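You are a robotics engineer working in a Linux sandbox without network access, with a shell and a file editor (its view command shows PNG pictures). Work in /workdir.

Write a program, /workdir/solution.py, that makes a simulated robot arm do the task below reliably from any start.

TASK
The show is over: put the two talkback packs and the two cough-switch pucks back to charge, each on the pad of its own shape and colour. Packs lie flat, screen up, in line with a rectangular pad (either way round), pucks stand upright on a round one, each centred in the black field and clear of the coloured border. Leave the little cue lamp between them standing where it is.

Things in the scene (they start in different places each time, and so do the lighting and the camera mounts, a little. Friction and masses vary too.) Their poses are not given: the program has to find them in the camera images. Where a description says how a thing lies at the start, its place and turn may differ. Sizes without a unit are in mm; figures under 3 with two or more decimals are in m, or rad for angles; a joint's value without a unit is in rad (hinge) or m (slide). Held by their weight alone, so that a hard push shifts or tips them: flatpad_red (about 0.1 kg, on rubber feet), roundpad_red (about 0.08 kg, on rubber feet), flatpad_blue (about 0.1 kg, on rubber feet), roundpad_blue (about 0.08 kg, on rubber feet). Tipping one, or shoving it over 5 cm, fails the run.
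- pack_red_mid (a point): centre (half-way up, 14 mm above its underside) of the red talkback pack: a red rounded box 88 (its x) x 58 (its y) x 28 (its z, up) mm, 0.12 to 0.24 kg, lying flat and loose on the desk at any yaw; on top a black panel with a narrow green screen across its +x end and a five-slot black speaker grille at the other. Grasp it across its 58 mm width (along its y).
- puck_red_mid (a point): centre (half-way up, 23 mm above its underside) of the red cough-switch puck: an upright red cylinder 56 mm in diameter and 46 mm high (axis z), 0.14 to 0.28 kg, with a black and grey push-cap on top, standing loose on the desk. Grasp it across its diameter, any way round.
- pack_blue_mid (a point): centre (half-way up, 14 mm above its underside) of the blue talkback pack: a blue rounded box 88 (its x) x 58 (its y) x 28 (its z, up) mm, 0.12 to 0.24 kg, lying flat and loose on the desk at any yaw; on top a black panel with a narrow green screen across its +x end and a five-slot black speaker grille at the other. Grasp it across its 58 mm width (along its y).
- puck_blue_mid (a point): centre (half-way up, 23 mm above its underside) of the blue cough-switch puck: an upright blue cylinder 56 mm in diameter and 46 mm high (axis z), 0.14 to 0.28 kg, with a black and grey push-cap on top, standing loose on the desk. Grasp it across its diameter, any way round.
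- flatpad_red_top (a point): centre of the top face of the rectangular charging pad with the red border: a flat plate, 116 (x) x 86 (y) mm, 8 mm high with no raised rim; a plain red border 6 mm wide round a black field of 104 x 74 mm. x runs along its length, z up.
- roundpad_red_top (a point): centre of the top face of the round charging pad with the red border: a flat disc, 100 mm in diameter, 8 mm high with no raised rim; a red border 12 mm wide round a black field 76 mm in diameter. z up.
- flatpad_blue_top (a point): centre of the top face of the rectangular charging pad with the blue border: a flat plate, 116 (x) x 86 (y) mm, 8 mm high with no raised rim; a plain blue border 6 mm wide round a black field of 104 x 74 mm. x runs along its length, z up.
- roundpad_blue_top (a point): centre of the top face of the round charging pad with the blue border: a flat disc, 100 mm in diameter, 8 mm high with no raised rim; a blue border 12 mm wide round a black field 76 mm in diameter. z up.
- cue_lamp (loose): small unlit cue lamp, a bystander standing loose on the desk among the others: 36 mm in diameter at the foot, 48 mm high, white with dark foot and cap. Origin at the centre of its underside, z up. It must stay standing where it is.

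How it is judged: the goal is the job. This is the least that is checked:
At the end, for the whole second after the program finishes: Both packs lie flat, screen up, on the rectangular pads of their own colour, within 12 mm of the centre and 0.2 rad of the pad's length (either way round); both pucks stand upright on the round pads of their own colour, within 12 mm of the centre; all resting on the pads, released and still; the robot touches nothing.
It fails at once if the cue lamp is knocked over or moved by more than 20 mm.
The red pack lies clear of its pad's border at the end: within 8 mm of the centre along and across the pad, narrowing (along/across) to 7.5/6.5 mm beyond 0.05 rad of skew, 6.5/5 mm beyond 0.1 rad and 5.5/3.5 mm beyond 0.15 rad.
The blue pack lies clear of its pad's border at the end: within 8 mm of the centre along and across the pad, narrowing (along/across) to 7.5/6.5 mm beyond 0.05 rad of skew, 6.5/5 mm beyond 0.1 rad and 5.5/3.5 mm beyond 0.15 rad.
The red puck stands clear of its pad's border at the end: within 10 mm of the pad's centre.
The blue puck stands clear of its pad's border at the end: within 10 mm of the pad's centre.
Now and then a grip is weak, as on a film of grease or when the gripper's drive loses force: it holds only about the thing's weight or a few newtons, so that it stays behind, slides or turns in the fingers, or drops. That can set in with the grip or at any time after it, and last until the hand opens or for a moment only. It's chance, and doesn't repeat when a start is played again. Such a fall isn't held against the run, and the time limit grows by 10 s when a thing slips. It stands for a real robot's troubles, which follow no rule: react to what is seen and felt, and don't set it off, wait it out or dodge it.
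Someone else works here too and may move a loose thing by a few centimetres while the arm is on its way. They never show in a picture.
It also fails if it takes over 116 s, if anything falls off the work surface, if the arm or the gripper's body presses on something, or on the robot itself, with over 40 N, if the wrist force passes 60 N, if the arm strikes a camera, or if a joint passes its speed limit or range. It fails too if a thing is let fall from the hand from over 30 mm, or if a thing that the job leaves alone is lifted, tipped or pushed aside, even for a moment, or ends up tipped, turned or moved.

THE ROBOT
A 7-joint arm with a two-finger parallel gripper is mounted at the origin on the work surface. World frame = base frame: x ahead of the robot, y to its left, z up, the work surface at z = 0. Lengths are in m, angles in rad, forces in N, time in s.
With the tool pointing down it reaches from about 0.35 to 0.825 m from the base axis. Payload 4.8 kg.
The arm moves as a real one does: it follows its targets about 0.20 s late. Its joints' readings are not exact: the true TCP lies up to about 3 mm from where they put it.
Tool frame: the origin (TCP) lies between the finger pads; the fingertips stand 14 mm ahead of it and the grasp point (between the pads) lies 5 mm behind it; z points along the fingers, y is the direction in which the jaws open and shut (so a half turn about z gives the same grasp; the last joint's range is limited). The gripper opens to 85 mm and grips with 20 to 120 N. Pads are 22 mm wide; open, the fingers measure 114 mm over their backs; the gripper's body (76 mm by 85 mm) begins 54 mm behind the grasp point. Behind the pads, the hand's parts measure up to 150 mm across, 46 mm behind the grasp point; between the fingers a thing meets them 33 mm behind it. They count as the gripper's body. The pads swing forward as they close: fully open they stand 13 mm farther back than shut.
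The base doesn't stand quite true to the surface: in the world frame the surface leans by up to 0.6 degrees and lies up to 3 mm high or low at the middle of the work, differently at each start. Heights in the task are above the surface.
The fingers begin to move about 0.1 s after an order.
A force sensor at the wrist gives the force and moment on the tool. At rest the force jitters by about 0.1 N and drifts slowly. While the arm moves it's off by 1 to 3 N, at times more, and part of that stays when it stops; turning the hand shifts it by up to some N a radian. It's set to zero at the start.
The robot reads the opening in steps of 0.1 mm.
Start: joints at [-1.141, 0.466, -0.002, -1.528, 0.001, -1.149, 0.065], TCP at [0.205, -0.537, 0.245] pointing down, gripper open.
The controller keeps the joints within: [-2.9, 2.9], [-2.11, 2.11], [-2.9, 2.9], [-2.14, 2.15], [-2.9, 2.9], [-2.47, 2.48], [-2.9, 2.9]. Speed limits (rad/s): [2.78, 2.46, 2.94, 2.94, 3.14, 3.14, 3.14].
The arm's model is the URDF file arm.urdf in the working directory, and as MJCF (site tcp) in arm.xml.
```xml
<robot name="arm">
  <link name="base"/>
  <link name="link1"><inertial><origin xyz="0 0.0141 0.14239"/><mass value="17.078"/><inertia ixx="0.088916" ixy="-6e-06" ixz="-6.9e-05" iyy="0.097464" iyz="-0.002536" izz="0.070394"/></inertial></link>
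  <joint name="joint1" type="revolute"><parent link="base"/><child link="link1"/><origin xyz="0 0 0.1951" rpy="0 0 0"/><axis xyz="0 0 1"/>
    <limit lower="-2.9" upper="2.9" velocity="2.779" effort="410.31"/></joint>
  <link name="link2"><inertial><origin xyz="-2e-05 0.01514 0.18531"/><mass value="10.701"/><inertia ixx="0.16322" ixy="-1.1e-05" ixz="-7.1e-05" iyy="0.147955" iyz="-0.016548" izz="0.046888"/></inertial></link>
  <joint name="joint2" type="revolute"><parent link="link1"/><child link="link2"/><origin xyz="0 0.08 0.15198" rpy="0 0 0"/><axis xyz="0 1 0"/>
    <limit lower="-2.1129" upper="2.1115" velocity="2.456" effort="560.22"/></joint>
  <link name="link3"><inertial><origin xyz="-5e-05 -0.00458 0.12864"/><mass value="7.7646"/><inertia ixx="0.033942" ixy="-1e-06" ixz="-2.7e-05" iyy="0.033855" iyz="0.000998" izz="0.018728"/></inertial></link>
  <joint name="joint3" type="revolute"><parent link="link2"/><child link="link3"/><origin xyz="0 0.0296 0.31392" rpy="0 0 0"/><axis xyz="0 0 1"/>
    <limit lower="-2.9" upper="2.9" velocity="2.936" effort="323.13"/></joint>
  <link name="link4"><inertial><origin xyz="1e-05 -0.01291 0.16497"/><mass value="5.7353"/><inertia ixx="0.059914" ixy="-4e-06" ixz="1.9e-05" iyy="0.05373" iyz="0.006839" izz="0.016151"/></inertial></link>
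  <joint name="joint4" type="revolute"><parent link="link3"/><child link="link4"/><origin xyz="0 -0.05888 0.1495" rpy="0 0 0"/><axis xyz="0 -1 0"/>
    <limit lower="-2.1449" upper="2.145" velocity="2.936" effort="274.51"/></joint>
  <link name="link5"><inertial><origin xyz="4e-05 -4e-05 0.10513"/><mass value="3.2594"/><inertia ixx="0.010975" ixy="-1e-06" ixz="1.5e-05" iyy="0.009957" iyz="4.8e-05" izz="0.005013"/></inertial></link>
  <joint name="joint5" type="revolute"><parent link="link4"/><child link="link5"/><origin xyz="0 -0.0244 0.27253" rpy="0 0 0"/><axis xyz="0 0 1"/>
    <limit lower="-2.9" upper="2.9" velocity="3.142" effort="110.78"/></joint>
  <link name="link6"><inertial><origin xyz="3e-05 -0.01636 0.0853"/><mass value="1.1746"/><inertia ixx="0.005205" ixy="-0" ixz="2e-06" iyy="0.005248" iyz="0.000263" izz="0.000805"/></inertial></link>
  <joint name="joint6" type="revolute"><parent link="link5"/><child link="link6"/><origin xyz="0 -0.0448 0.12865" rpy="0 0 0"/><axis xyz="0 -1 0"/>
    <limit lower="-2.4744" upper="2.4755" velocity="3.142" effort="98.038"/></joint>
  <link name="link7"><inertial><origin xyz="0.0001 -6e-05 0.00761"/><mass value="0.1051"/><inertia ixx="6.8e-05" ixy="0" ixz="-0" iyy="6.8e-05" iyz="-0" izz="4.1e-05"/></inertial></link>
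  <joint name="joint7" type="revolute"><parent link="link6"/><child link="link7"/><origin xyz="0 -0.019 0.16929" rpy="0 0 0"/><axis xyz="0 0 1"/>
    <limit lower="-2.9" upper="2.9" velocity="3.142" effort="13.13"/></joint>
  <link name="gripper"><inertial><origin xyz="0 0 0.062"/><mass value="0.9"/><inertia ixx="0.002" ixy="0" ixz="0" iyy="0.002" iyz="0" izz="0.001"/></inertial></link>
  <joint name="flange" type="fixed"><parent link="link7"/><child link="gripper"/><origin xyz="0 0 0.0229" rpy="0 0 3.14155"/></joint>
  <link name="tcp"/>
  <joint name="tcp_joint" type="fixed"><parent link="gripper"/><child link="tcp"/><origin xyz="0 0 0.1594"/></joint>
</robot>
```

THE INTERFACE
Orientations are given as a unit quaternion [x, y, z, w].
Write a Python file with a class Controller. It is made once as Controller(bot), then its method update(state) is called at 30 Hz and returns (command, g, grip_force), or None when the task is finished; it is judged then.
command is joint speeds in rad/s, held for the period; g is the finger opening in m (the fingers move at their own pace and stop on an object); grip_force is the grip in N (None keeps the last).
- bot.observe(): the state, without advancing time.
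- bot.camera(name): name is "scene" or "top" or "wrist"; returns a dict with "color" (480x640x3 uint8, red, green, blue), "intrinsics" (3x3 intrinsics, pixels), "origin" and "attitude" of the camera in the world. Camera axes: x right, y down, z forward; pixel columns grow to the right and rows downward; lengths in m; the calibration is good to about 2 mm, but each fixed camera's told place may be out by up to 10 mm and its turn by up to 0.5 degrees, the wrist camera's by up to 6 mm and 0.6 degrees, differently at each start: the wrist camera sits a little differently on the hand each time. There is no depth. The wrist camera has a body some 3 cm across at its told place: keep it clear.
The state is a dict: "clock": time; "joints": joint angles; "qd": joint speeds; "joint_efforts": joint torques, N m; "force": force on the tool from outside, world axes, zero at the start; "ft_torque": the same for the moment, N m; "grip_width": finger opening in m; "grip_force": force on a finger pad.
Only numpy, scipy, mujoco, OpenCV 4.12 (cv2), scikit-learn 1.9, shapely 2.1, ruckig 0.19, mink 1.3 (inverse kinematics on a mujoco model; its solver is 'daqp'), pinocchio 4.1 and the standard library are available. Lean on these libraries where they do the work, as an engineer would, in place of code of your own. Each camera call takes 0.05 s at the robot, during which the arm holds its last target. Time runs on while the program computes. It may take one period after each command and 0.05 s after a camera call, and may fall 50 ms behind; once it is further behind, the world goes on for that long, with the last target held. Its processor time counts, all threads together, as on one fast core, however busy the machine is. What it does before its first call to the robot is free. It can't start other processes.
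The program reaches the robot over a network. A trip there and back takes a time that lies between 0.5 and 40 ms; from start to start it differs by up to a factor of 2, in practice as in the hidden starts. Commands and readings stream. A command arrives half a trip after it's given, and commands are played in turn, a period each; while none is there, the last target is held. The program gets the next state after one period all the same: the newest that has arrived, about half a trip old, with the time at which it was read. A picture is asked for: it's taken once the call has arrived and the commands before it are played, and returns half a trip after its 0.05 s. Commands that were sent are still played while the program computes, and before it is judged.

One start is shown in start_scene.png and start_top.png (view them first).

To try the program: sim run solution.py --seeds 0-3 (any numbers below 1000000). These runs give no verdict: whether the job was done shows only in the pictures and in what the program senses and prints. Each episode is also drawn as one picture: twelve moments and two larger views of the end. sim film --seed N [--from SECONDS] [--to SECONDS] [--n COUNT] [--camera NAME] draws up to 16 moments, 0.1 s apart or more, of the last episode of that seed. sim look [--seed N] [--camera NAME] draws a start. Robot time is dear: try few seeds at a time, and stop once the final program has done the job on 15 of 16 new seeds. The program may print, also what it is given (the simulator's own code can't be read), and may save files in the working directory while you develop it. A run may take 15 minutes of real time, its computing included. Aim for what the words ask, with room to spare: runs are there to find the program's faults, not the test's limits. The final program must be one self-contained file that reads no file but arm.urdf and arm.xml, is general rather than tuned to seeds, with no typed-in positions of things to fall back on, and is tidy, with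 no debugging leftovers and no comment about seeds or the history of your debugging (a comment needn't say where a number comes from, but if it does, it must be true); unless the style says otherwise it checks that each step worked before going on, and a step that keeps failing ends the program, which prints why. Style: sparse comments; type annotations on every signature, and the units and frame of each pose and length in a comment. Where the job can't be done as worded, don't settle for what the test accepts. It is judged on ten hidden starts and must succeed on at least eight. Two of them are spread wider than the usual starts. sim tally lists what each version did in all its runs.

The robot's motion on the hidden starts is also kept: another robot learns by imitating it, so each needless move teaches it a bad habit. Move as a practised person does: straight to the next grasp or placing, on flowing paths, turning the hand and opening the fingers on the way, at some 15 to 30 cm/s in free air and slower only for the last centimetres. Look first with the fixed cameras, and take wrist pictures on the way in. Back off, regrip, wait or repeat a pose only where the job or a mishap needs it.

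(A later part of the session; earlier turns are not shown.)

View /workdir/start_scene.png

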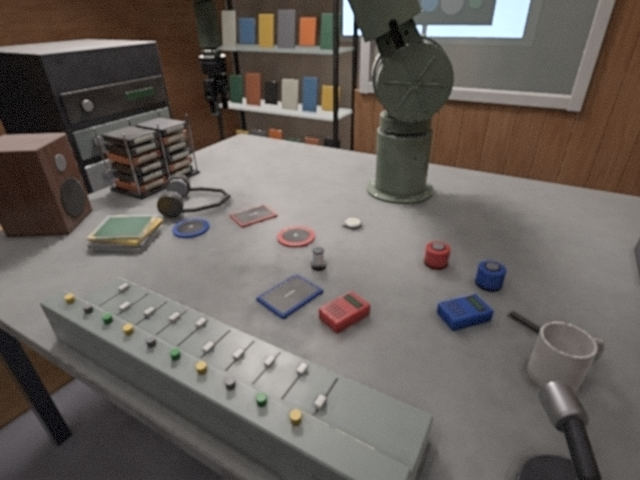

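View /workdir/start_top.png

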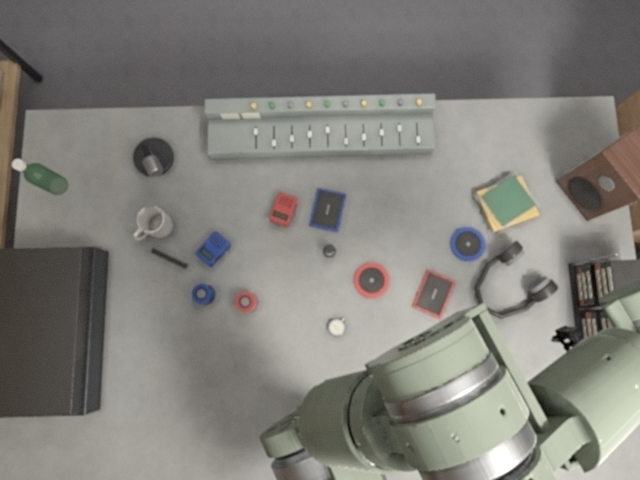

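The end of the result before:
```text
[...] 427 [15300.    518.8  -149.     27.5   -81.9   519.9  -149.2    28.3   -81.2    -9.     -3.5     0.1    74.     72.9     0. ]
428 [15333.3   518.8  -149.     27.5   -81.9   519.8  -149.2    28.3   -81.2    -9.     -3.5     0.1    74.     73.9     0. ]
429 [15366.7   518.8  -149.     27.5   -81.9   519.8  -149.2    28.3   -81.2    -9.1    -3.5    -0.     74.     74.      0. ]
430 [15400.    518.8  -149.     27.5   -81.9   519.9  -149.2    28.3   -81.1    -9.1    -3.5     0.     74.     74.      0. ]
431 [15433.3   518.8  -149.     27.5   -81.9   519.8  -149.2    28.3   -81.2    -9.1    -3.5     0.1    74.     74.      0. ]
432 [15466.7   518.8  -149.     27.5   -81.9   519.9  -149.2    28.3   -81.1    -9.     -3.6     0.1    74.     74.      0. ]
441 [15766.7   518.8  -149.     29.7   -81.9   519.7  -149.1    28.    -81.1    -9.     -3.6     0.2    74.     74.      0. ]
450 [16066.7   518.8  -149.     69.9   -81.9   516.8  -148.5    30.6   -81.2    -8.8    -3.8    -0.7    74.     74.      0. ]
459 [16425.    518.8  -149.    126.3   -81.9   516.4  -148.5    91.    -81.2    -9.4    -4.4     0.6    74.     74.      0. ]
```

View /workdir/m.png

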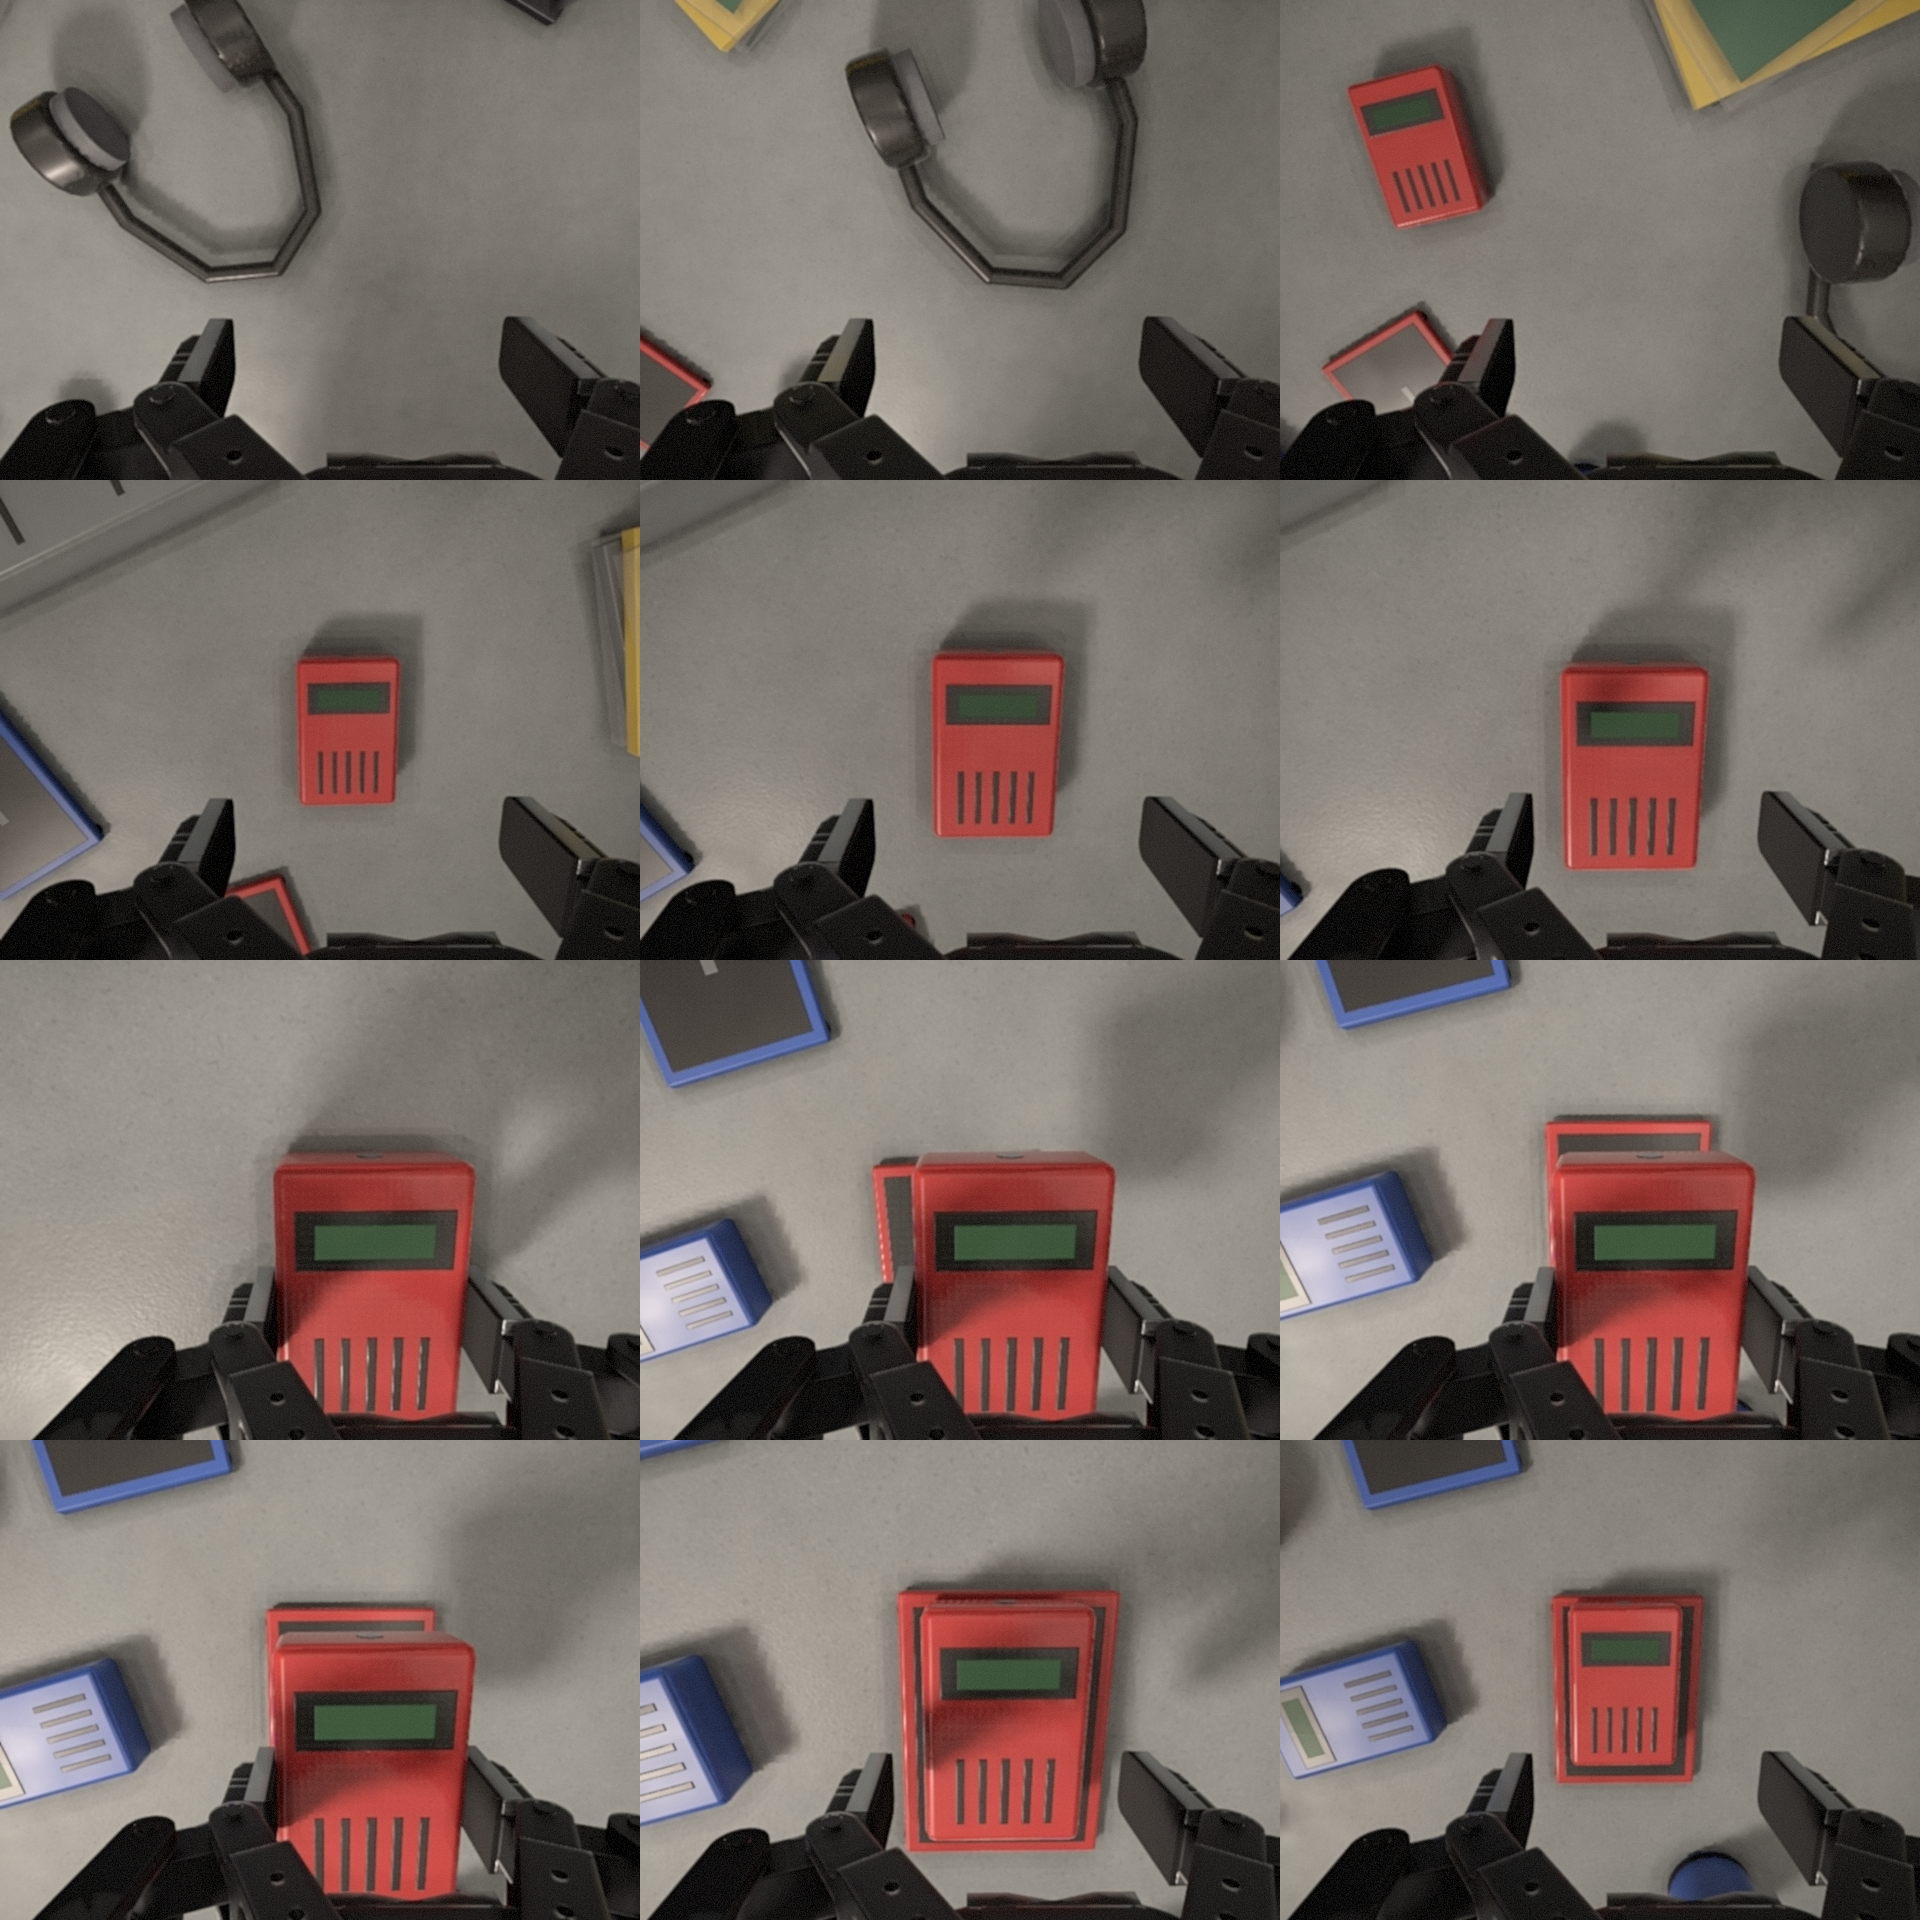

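```bash
cd /workdir; cat > p1.py <<'E'
"""Puts two talkback packs and two cough-switch pucks on their charging pads.

Units are m, rad, s and N; image coordinates are in pixels. Unless a comment says otherwise,
points are in the world frame and a pose is [x, y, z, yaw] in the world frame: of the centre of
a thing's underside, or of the TCP with the tool pointing down. The "hand frame" has its origin
at the TCP, x along the tool's x and z up.
"""
from collections.abc import Generator, Iterable
from dataclasses import dataclass
from itertools import permutations, product
from typing import Any

import cv2
import mink
import mujoco
import numpy as np
import ruckig
from scipy.spatial.transform import Rotation

cv2.setNumThreads(1)

Array = np.ndarray
Command = tuple[Array, float, float]  # joint speeds (rad/s), opening (m), grip (N)

COLOURS = ("red", "blue")
CAMERAS = ("top", "scene", "wrist")
REACH = (0.33, 0.87)  # m from the base axis, where things are looked for
DESK_CORNER = np.array([0.08, -0.78])  # m, world x and y of the desk grid's first cell
CELL = 0.004  # m
GRID = (215, 390)  # cells along world x and y


def wrap(angle: Any, period: float = 2 * np.pi) -> Any:
    return (angle + period / 2) % period - period / 2


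def turn(yaw: float) -> Array:
    c, s = np.cos(yaw), np.sin(yaw)
    return np.array([[c, -s, 0.0], [s, c, 0.0], [0.0, 0.0, 1.0]])


def transform(pose: Array, points: Array) -> Array:
    """Points (m) from the frame of a pose to the world."""
    return points @ turn(pose[3]).T + pose[:3]


def ring(length: float, width: float, radius: float, z: float) -> Array:
    """Vertices of a rounded rectangle at height z (m, in a thing's own frame)."""
    count = 12 if radius > 0.01 else 3
    angle = (np.arange(4 * count) + 0.5) * np.pi / (2 * count)
    rim = np.c_[np.cos(angle), np.sin(angle)]
    corner = np.array([length, width]) / 2 - radius * rim[0, 0]
    return np.c_[np.sign(rim) * corner + radius * rim, np.full(len(angle), z)]


@dataclass(frozen=True, eq=False)
class Shape:
    """Lengths in m, in the thing's own frame (origin at the centre of its underside)."""
    name: str
    height: float
    width: float
    is_round: bool
    body: Array  # vertices of the coloured solid
    field: Array | None = None  # vertices of a pad's black field


PACK = Shape("pack", 0.028, 0.058, False, np.vstack([
    ring(0.088 - 2 * inset, 0.058 - 2 * inset, 0.004 - inset, z)
    for inset, z in ((0.002, 0.0), (0.0, 0.002), (0.0, 0.026), (0.002, 0.028))]))
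PUCK = Shape("puck", 0.046, 0.056, True, np.vstack([
    ring(d, d, d / 2, z) for d, z in ((0.056, 0.001), (0.056, 0.044))]))
FLAT_PAD = Shape("rectangular pad", 0.008, 0.086, False,
                 np.vstack([ring(0.116, 0.086, 0.002, z) for z in (0.002, 0.008)]),
                 ring(0.104, 0.074, 0.0005, 0.008))
ROUND_PAD = Shape("round pad", 0.008, 0.100, True,
                  np.vstack([ring(0.100, 0.100, 0.050, z) for z in (0.002, 0.008)]),
                  ring(0.076, 0.076, 0.038, 0.008))


@dataclass(frozen=True)
class Thing:
    colour: str
    shape: Shape

    def __str__(self) -> str:
        return f"{self.colour} {self.shape.name}"


PAD_OF = {Thing(colour, item): Thing(colour, pad)
          for colour in COLOURS for item, pad in ((PACK, FLAT_PAD), (PUCK, ROUND_PAD))}
THINGS = [*PAD_OF, *PAD_OF.values()]


# ---------------------------------------------------------------- vision

class View:
    """One picture and the pose of its camera (origin in m, axes as a matrix, world frame)."""

    def __init__(self, name: str, shot: dict[str, Any]) -> None:
        self.name = name
        self.intrinsics = np.asarray(shot["intrinsics"], float)
        self.origin = self.told_origin = np.asarray(shot["origin"], float)
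        self.axes = self.told_axes = Rotation.from_quat(shot["attitude"]).as_matrix()
        # The desk is grey and fills most of the middle of every picture.
        middle = shot["color"][120:330:6, 60:580:6].reshape(-1, 3) + 1.0
        tint = middle / middle.mean(1, keepdims=True)
        tint = np.median(tint[np.ptp(tint, axis=1) <= np.median(np.ptp(tint, axis=1))], axis=0)
        self.rgb = cv2.transform(shot["color"].astype(np.float32), np.diag(1 / tint))
        r, g, b = cv2.split(cv2.GaussianBlur(self.rgb, (3, 3), 0.6))
        self.chroma = {"red": r - np.maximum(g, b), "blue": b - np.maximum(r, g)}

    def project(self, points: Array) -> Array:
        pixels = (points - self.origin) @ self.axes @ self.intrinsics.T
        return pixels[:, :2] / np.maximum(pixels[:, 2:], 0.01)

    def rectify(self, image: Array, z: float, outside: float = 0.0) -> Array:
        """Resamples an image on the desk grid (rows y, columns x) at world height z (m)."""
        plane = np.c_[[CELL, 0, 0], [0, CELL, 0], np.r_[DESK_CORNER, z] - self.origin]
        return cv2.warpPerspective(image, self.intrinsics @ self.axes.T @ plane, GRID,
                                   flags=cv2.INTER_LINEAR | cv2.WARP_INVERSE_MAP,
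                                   borderValue=outside)

    def shadow(self, solids: Iterable[Array]) -> Array:
        """Mask of the picture's rim and of the pixels covered by convex solids (vertices, m)."""
        mask = np.ones(self.rgb.shape[:2], np.uint8)
        mask[5:-5, 5:-5] = 0
        for solid in solids:
            hull = cv2.convexHull(np.clip(self.project(solid), -3000, 3000).astype(np.int32))
            cv2.fillConvexPoly(mask, hull, 1)
            cv2.polylines(mask, [hull], True, 1, 9 if self.name == "wrist" else 2)
        return mask


@dataclass
class Sighting:
    pose: Array
    covariance: Array  # of the pose, from pixel noise alone
    visible: float  # share of the outline that should be in sight
    support: float  # share of that which lies on a colour edge


def outline(view: View, shape: Shape, pose: Array, hidden: Array) -> tuple[Array, Array, float]:
    """Visible outline points (m), their image normals out of the colour, and their share."""
    points, normals = [], []
    for vertices, sign in ((shape.body, 1.0), (shape.field, -1.0)):
        if vertices is None:
            continue
        world = transform(pose, vertices)
        pixels = view.project(world)
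        loop = cv2.convexHull(pixels.astype(np.float32), returnPoints=False)[:, 0]
        loop = np.append(loop, loop[0])
        edges = np.diff(pixels[loop], axis=0)
        lengths = np.hypot(*edges.T) + 1e-9
        ends = np.cumsum(lengths)
        along = (np.arange(72) + 0.5) / 72 * ends[-1]
        i = np.searchsorted(ends, along)
        rest = ((ends[i] - along) / lengths[i])[:, None]
        points.append(world[loop[i]] * rest + world[loop[i + 1]] * (1 - rest))
        normals.append(edges[i, ::-1] * [sign, -sign] / lengths[i, None])
    points, normals = np.vstack(points), np.vstack(normals)
    u, v = np.clip(view.project(points), 0, np.array(hidden.shape[::-1]) - 1).astype(int).T
    seen = hidden[v, u] == 0
    return points[seen], normals[seen], float(seen.mean())


def edge_offsets(chroma: Array, pixels: Array, normals: Array, reach: int) -> Array:
    """Pixels along each normal to the nearest place where the colour ends; inf if none."""
    steps = np.arange(-reach - 3, reach + 4)
    lines = (pixels[:, None] + steps[:, None] * normals[:, None]).astype(np.float32)
    profile = cv2.remap(chroma, lines, None, cv2.INTER_LINEAR, borderMode=cv2.BORDER_REPLICATE)
    fall = profile[:, 1:-3] - profile[:, 3:-1]
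    before, here, after = fall[:, :-2], fall[:, 1:-1], fall[:, 2:]
    inside = np.maximum(profile[:, 1:-5], profile[:, 2:-4])
    outside = np.minimum(profile[:, 5:-1], profile[:, 6:])
    is_edge = ((here >= before) & (here > after) & (here > 5) & (inside > 12)
               & (outside < 0.4 * inside))
    cost = np.where(is_edge, np.abs(steps[3:-3]) - 0.05 * here, np.inf)
    pick = np.arange(len(pixels)), cost.argmin(1)
    curve = np.minimum(before[pick] - 2 * here[pick] + after[pick], -1e-6)
    offset = steps[3:-3][pick[1]] + 0.5 * (before[pick] - after[pick]) / curve
    return np.where(is_edge[pick], offset, np.inf)


def fit(view: View, thing: Thing, guess: Array, hidden: Array,
        slack: float = 0.016) -> Sighting | None:
    """Pulls a thing's outline onto the colour edges within about `slack` (m) of a guessed pose."""
    pose = guess.copy()
    scale = view.intrinsics[0, 0] / np.linalg.norm(pose[:3] - view.origin)  # pixels per m
    prior = np.diag(np.array([0.03, 0.03, 0.01 if view.name == "wrist" else 0.001, 0.5]) ** -2)
    tolerance = max(1.2, 0.0009 * scale)  # pixels
    for spread in np.geomspace(max(slack * scale, 4.0), 1.5 * tolerance, 6):
        points, normals, visible = outline(view, thing.shape, pose, hidden)
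        if visible < 0.15:
            return None
        pixels = view.project(points)
        offsets = edge_offsets(view.chroma[thing.colour], pixels, normals, int(spread) + 1)
        found = np.isfinite(offsets)
        if found.sum() < 10:
            return None
        swing = (points - pose[:3])[:, [1, 0, 2]] * [-1, 1, 0] * (not thing.shape.is_round)
        jacobian = np.column_stack([
            ((view.project(points + 1e-4 * shift) - pixels) * normals).sum(1) / 1e-4
            for shift in (*np.eye(3), swing)])[found]
        misses = offsets = offsets[found]
        for cut in (1.5 * spread, spread):
            weighted = jacobian.T * np.maximum(1 - (misses / cut) ** 2, 0) ** 2
            information = weighted @ jacobian
            step = np.linalg.solve(information + prior, weighted @ offsets + prior @ (guess - pose))
            misses = offsets - jacobian @ step
        pose += step
    covariance = np.linalg.inv(information / tolerance ** 2 + np.diag([25.0, 25.0, 25.0, 0.01]))
    return Sighting(pose, covariance, visible, (np.abs(misses) < tolerance).sum() / len(points))


def grid_distance(centre: Array) -> Array:
    """Distance (m) of every cell of the desk grid from a world point."""
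    x, y = (DESK_CORNER[i] + CELL * np.arange(GRID[i]) - centre[i] for i in range(2))
    return np.sqrt(x[None, :] ** 2 + y[:, None] ** 2)


def paint(grid: Array, cells: Array, value: float) -> None:
    """Fills the convex hull of points given in (fractional) cells."""
    cv2.fillConvexPoly(grid, cv2.convexHull(np.round(cells * 16).astype(np.int32)), value, shift=4)


def search(view: View, thing: Thing, hidden: Array, area: Array) -> Sighting | None:
    """Finds a thing anywhere in an area of the desk grid by matching its footprint."""
    shape, half = thing.shape, 19  # half the template's side, in cells
    coloured = np.clip((view.chroma[thing.colour] - 8) / 20, 0, 1)
    plan = np.pad(view.rectify(coloured, 0.6 * shape.height), half)
    x, y, w, h = cv2.boundingRect(area.astype(np.uint8))
    plan, area = plan[y:y + h + 2 * half, x:x + w + 2 * half], area[y:y + h, x:x + w]
    guesses = []
    for yaw in [0.0] if shape.is_round else np.arange(8) * np.pi / 8:
        template = np.zeros((2 * half + 1, 2 * half + 1), np.float32)
        for vertices, size, value in ((shape.body, 1.3, -0.7), (shape.body, 0.97, 1.0),
                                      (shape.field, 0.9, -0.4)):
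            if vertices is not None:
                paint(template, size * (vertices @ turn(yaw).T)[:, :2] / CELL + half, value)
        match = cv2.matchTemplate(plan, template, cv2.TM_CCORR) * area / (template > 0).sum()
        for _ in range(5 if shape.is_round else 2):
            _, score, _, cell = cv2.minMaxLoc(match)
            cv2.circle(match, cell, 6, 0.0, -1)
            if score > 0.12:
                guesses.append((score, np.r_[DESK_CORNER + CELL * np.add(cell, (x, y)), 0.0, yaw]))
    best = None
    for _, guess in sorted(guesses, key=lambda entry: -entry[0])[:8]:
        seen = fit(view, thing, guess, hidden)
        if seen and seen.support > 0.3:
            seen = fit(view, thing, seen.pose, hidden, 0.008)
        if (seen and seen.visible > 0.4 and abs(seen.pose[2]) < 0.035
                and seen.support > (best.support if best else 0.55)):
            best = seen
            if best.support > 0.9:
                break
    return best


def finger_solids(hand: Array, opening: float) -> list[Array]:
    """Generous convex bounds (vertices, m) of the fingers and the palm, for a hand pose."""
    gap = opening / 2 - 0.003
    # Ranges of x, y and z in m in the hand frame: fingertip, linkage, palm.
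    boxes = (((-0.016, 0.016), (gap, gap + 0.022), (-0.012, 0.035)),
             ((-0.022, 0.024), (gap - 0.008, 0.080), (0.030, 0.075)),
             ((-0.030, 0.016), (0.0, 0.050), (0.066, 0.075)))
    return [transform(hand, np.array(list(product(*box))) * [1, side, 1])
            for box in boxes for side in (-1, 1)]


# ---------------------------------------------------------------- what is where

class World:
    """Kalman filter over the cameras' mounting errors, the desk's plane and the things' poses.

    A camera's state is a shift (m) and a turn (rad) in its own frame; the plane's is its height
    (m) at the middle of the work and two slopes. A thing's state is its pose with z counted from
    the desk or, while it is held, its pose in the hand frame.
    """

    def __init__(self) -> None:
        self.slot: dict[Any, slice] = {}
        sigma: list[float] = []
        fixed = [0.006] * 3 + [0.005] * 3
        for key, block in (("top", fixed), ("scene", fixed), ("wrist", [0.0035] * 3 + [0.006] * 3),
                           ("desk", [0.0025, 0.006, 0.006]), *((t, [1.0] * 4) for t in THINGS)):
            self.slot[key] = slice(len(sigma), len(sigma) + len(block))
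            sigma += block
        self.mean = np.zeros(len(sigma))
        self.covariance = np.diag(np.square(sigma))
        self.known: set[Thing] = set()
        self.held: Thing | None = None
        self.hand = np.zeros(4)  # pose of the TCP at the latest picture, grasp or release

    @staticmethod
    def desk_terms(point: Array) -> Array:
        return np.array([1.0, point[0] - 0.55, point[1]])

    def desk(self, point: Array) -> float:
        """World height (m) of the desk under a point."""
        return float(self.desk_terms(point) @ self.mean[self.slot["desk"]])

    def state(self, thing: Thing) -> Array:
        return self.mean[self.slot[thing]].copy()

    def pose(self, thing: Thing) -> Array:
        state = self.state(thing)
        if thing == self.held:
            return np.r_[transform(self.hand, state[:3]), self.hand[3] + state[3]]
        return state + [0, 0, self.desk(state), 0]

    def reset(self, thing: Thing, state: Array, sigma: Iterable[float]) -> None:
        slot = self.slot[thing]
        self.mean[slot] = state
        self.covariance[slot] = self.covariance[:, slot] = 0
        self.covariance[slot, slot] = np.diag(np.square(sigma))
        self.known.add(thing)

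    def relocate(self, thing: Thing, pose: Array, height_sigma: float = 0.005) -> None:
        """Starts a thing's estimate afresh near a pose, on the desk to within height_sigma (m)."""
        self.reset(thing, pose * [1, 1, 0, 1], (0.05, 0.05, height_sigma, 1.0))

    def attach(self, thing: Thing, hand: Array) -> None:
        """The jaws centre and square what they grip."""
        x, _, z = (self.pose(thing)[:3] - hand[:3]) @ turn(hand[3])
        self.held, self.hand = thing, hand
        self.reset(thing, np.array([x, 0, z, 0]), (0.003, 0.0005, 0.001, 0.01))

    def detach(self, hand: Array) -> None:
        thing, self.hand = self.held, hand
        pose = self.pose(thing)
        self.held = None
        self.relocate(thing, pose)

    def correct(self, view: View) -> View:
        error = self.mean[self.slot[view.name]]
        view.origin = view.told_origin + view.told_axes @ error[:3]
        view.axes = view.told_axes @ Rotation.from_rotvec(error[3:]).as_matrix()
        return view

    def fuse(self, view: View, thing: Thing, seen: Sighting) -> bool:
        """Takes in a sighting; False if it is too far from the estimate to be taken in."""
        ray = seen.pose[:3] - view.origin
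        model = np.zeros((4, len(self.mean)))
        camera, own = model[:, self.slot[view.name]], model[:, self.slot[thing]]
        camera[:3, :3] = -view.axes
        camera[:3, 3:] = np.cross(ray, view.axes.T).T
        camera[3, 3:] = -view.axes[2]
        own[:] = np.eye(4)
        if thing == self.held:
            own[:3, :3] = turn(self.hand[3])
        else:
            model[2, self.slot["desk"]] = self.desk_terms(seen.pose)
        # Error floors: across the line of sight (m), along it (share of the range), yaw (rad).
        across, along, yaw = (0.0006, 0.006, 0.008) if view.name == "wrist" else (0.0012, 0.1, 0.03)
        noise = seen.covariance + np.diag(np.square([across, across, across, yaw]))
        noise[:3, :3] += along ** 2 * np.outer(ray, ray)
        surprise = seen.pose - self.pose(thing)
        surprise[3] = 0.0 if thing.shape.is_round else wrap(surprise[3], np.pi)
        weight = np.linalg.inv(model @ self.covariance @ model.T + noise)
        if surprise @ weight @ surprise > 25:
            return False
        gain = self.covariance @ model.T @ weight
        self.mean += gain @ surprise
        self.covariance -= gain @ model @ self.covariance
        self.covariance = (self.covariance + self.covariance.T) / 2
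        self.correct(view)
        return True

    def misplacement(self, item: Thing) -> float:
        """Bound (m) on how far an item's rim lies from where it should be on its pad."""
        pad = self.pose(PAD_OF[item])
        error = self.pose(item) - pad
        if item.shape.is_round:
            return float(np.hypot(*error[:2]))
        along, across, _ = np.abs(error[:3] @ turn(pad[3]))
        skew = abs(wrap(error[3], np.pi))
        return max(along + 0.029 * skew, across + 0.044 * skew)


class Clutter:
    """Room round the hand: space is taken where neither fixed camera sees bare desk through it."""

    LEVELS = (0.022, 0.042, 0.07, 0.13)  # m above the desk: fingertips, knuckles, links, camera

    def __init__(self, views: list[View], world: World) -> None:
        self.views, self.world = views, world
        self.masks = [self.foreign(world.correct(view)) for view in views]
        self.fixed: list[Array] = []
        self.room: list[Array] = []

    def foreign(self, view: View) -> Array:
        """Mask of the pixels that show neither bare desk nor one of the job's things."""
        r, g, b = cv2.split(cv2.GaussianBlur(view.rgb, (0, 0), 1.0))
        grey = (r + g + b) / 3 + 1
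        desk = cv2.medianBlur(np.clip(grey, 0, 255).astype(np.uint8), 71).astype(np.float32)
        usual = np.median(grey[170:330:4, 180:480:4])
        slope = cv2.magnitude(cv2.Sobel(grey, -1, 1, 0), cv2.Sobel(grey, -1, 0, 1)) / 8
        colour = np.maximum(np.maximum(r, g), b) - np.minimum(np.minimum(r, g), b)
        mask = ((grey < 0.6 * desk) | (grey < 0.45 * usual) | (grey > 1.2 * desk)
                | (colour > 0.25 * grey) | (slope > 0.07 * desk)).astype(np.uint8)
        ours = view.shadow(transform(self.world.pose(t), t.shape.body) for t in self.world.known)
        mask[cv2.dilate(ours, np.ones((5, 5), np.uint8)) > 0] = 0
        disc = cv2.getStructuringElement(cv2.MORPH_ELLIPSE, (13, 13))
        return 255 * cv2.morphologyEx(mask, cv2.MORPH_CLOSE, disc)

    def refresh(self) -> None:
        """Maps the clutter with the latest camera calibration."""
        self.fixed = [np.all([self.world.correct(view).rectify(mask, z, 255) > 127
                              for view, mask in zip(self.views, self.masks)], axis=0)
                      for z in self.LEVELS]

    def prepare(self, items: Iterable[Thing]) -> None:
        """Works out the room left by the clutter together with the given items."""
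        free = [(~taken).astype(np.uint8) for taken in self.fixed]
        for item in items:
            cells = (transform(self.world.pose(item), item.shape.body)[:, :2] - DESK_CORNER) / CELL
            for grid, z in zip(free, self.LEVELS):
                if z < item.shape.height + self.world.state(item)[2]:
                    paint(grid, cells, 0)
        self.room = [CELL * cv2.distanceTransform(grid, cv2.DIST_L2, 3) for grid in free]

    def clearance(self, points: Array, level: int) -> Array:
        """Distance (m) from world points [..., xy] to the nearest obstacle on a level."""
        cells = np.clip(np.round((points - DESK_CORNER) / CELL), 0, np.array(GRID) - 1).astype(int)
        return self.room[level][cells[..., 1], cells[..., 0]]

    def crowding(self, hands: Array, opening: float) -> Array:
        """Cost of hand poses at the desk: about 0 in the clear, 1 or more for each part in touch."""
        back = opening / 2 + 0.013
        # Outermost points of the hand on each level: m, x and y in the hand frame.
        parts = (product((-0.011, 0.011), (-back, back)),
                 product((-0.013, 0.013), (-back - 0.01, back + 0.01)),
                 product((-0.018, 0.018), (-0.074, 0.074)),
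                 product((0.05, 0.083), (0.0, 0.03)))
        cost = np.zeros(len(hands))
        for level, part in enumerate(parts):
            swung = np.exp(1j * hands[:, 3:]) * [complex(*point) for point in part]
            points = hands[:, None, :2] + np.stack([swung.real, swung.imag], axis=-1)
            cost += np.exp(-self.clearance(points, level) / 0.008).sum(1)
        return cost
E
cat > t1.py <<'E'
from p1 import *
import pickle,time
r=grid_distance(np.zeros(2)); area=(r>REACH[0])&(r<REACH[1]); out=[]
np.set_printoptions(suppress=True,precision=1,linewidth=200)
for i in range(12):
    d=pickle.load(open(f'data/s{i}.pkl','rb')); t0=time.process_time(); V=[View(n,d[n]) for n in('top','scene')]; w=World(); line=''
    for t in THINGS:
        for v in V:
            s=search(w.correct(v),t,v.shadow([]),area)
            if s:
                if t not in w.known: w.relocate(t,s.pose,.0003)
                e=np.hypot(*(s.pose-w.pose(t))[:2])*1e3; ok=w.fuse(v,t,s)
                line+=f'{s.support:.2f}'+(f'({e:.0f})' if v.name=='scene' else '')+(' ' if ok else '! ')
            else: line+='---- '
        line+='| '
    t1=time.process_time(); c=Clutter(V,w); t2=time.process_time();c.refresh(); c.prepare(PAD_OF)
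    print(i,line,round(t1-t0,2),round(t2-t1,3),round(time.process_time()-t2,3), np.array([np.hypot(*w.pose(t)[:2]) for t in THINGS]).min().round(2))
    im=V[0].rectify(V[0].rgb,0.02).clip(0,255).astype(np.uint8)
    for f,col in zip(c.fixed,[(0,255,0),(255,255,0),(255,128,0),(255,0,255)]): im[f]=im[f]*.4+np.array(col)*.6
    out.append(cv2.resize(im.transpose(1,0,2)[::-1,::-1],None,fx=1.65,fy=1.65))
cv2.imwrite('m.png',np.vstack([np.hstack(out[i:i+3]) for i in (0,3,6,9)])[...,::-1])
E
OMP_NUM_THREADS=1 python t1.py
```

View /workdir/m.png

```text
0 0.96 0.76(17) | 1.00 0.94(20) | 0.94 0.90(3) | 1.00 0.93(7) | ---- ---- | 0.83 0.76(3) | ---- 0.68(0) | 0.76 0.78(1) |  0.9 0.081 0.017 0.0
1 1.00 0.78(22) | 1.00 1.00(5) | 0.96 0.72(5) | 0.89 0.76(10) | ---- 0.58(0) | 0.67 0.74(4) | ---- 0.56(0) | 0.70 0.75(0) |  1.26 0.081 0.018 0.45
2 0.94 0.94(10) | 0.94 0.82(1) | 0.94 0.68(4) | 1.00 0.74(7) | ---- ---- | 0.73 0.79(2) | ---- ---- | 0.78 0.73(2) |  1.18 0.092 0.027 0.0
3 0.99 0.88(25) | 0.90 1.00(17) | 0.94 0.79(2) | 1.00 0.93(11) | ---- ---- | 0.74 0.97(3) | ---- 0.73(0) | 0.75 0.75(7) |  1.06 0.088 0.025 0.0
4 0.99 0.75(1) | 1.00 0.99(10) | 0.93 0.85(3) | 0.99 0.72(7) | ---- 0.62(0) | 0.82 0.88(2) | ---- ---- | 0.88 0.72(3) |  1.17 0.07 0.019 0.0
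5 0.97 0.85(11) | 0.72 0.97(5) | 0.97 0.75(7) | 1.00 0.72(5) | ---- ---- | 0.95 0.74(5) | ---- 0.73(0) | 0.70 0.74(2) |  1.19 0.086 0.03 0.0
6 0.97 0.97(23) | 1.00 1.00(8) | 0.99 0.81(8) | 0.83 0.93(10) | ---- 0.73(0) | 0.76 0.72(3) | ---- ---- | 0.71 0.92(3) |  1.1 0.064 0.019 0.0
7 0.97 1.00(14) | 0.75 0.89(5) | 0.96 1.00(1) | 1.00 0.93(11) | ---- 0.62(0) | 0.72 0.72(3) | ---- 0.73(0) | ---- 0.62(0) |  1.02 0.07 0.024 0.42
8 1.00 0.90(6) | 1.00 0.89(7) | 0.96 0.90(8) | 1.00 0.82(4) | ---- ---- | 0.73 0.77(2) | ---- ---- | 0.79 0.76(3) |  0.93 0.073 0.019 0.0
9 0.96 0.72(16) | 1.00 0.86(15) | 0.97 ---- | 1.00 0.67(10) | ---- 0.69(0) | 0.65 0.70(5) | ---- ---- | 0.72 0.81(1) |  1.07 0.059 0.018 0.0
10 0.97 0.96(6) | 1.00 0.86(7) | 0.99 0.94(1) | 1.00 0.76(261)! | ---- 0.72(0) | 0.78 0.74(1) | ---- 0.73(0) | 0.67 0.69(2) |  1.0 0.061 0.02 0.46
11 0.96 0.93(12) | 1.00 1.00(6) | 0.96 0.78(1) | 1.00 0.86(6) | ---- 0.69(0) | 0.70 0.73(4) | ---- ---- | ---- 0.72(0) |  0.95 0.076 0.019 0.0
```

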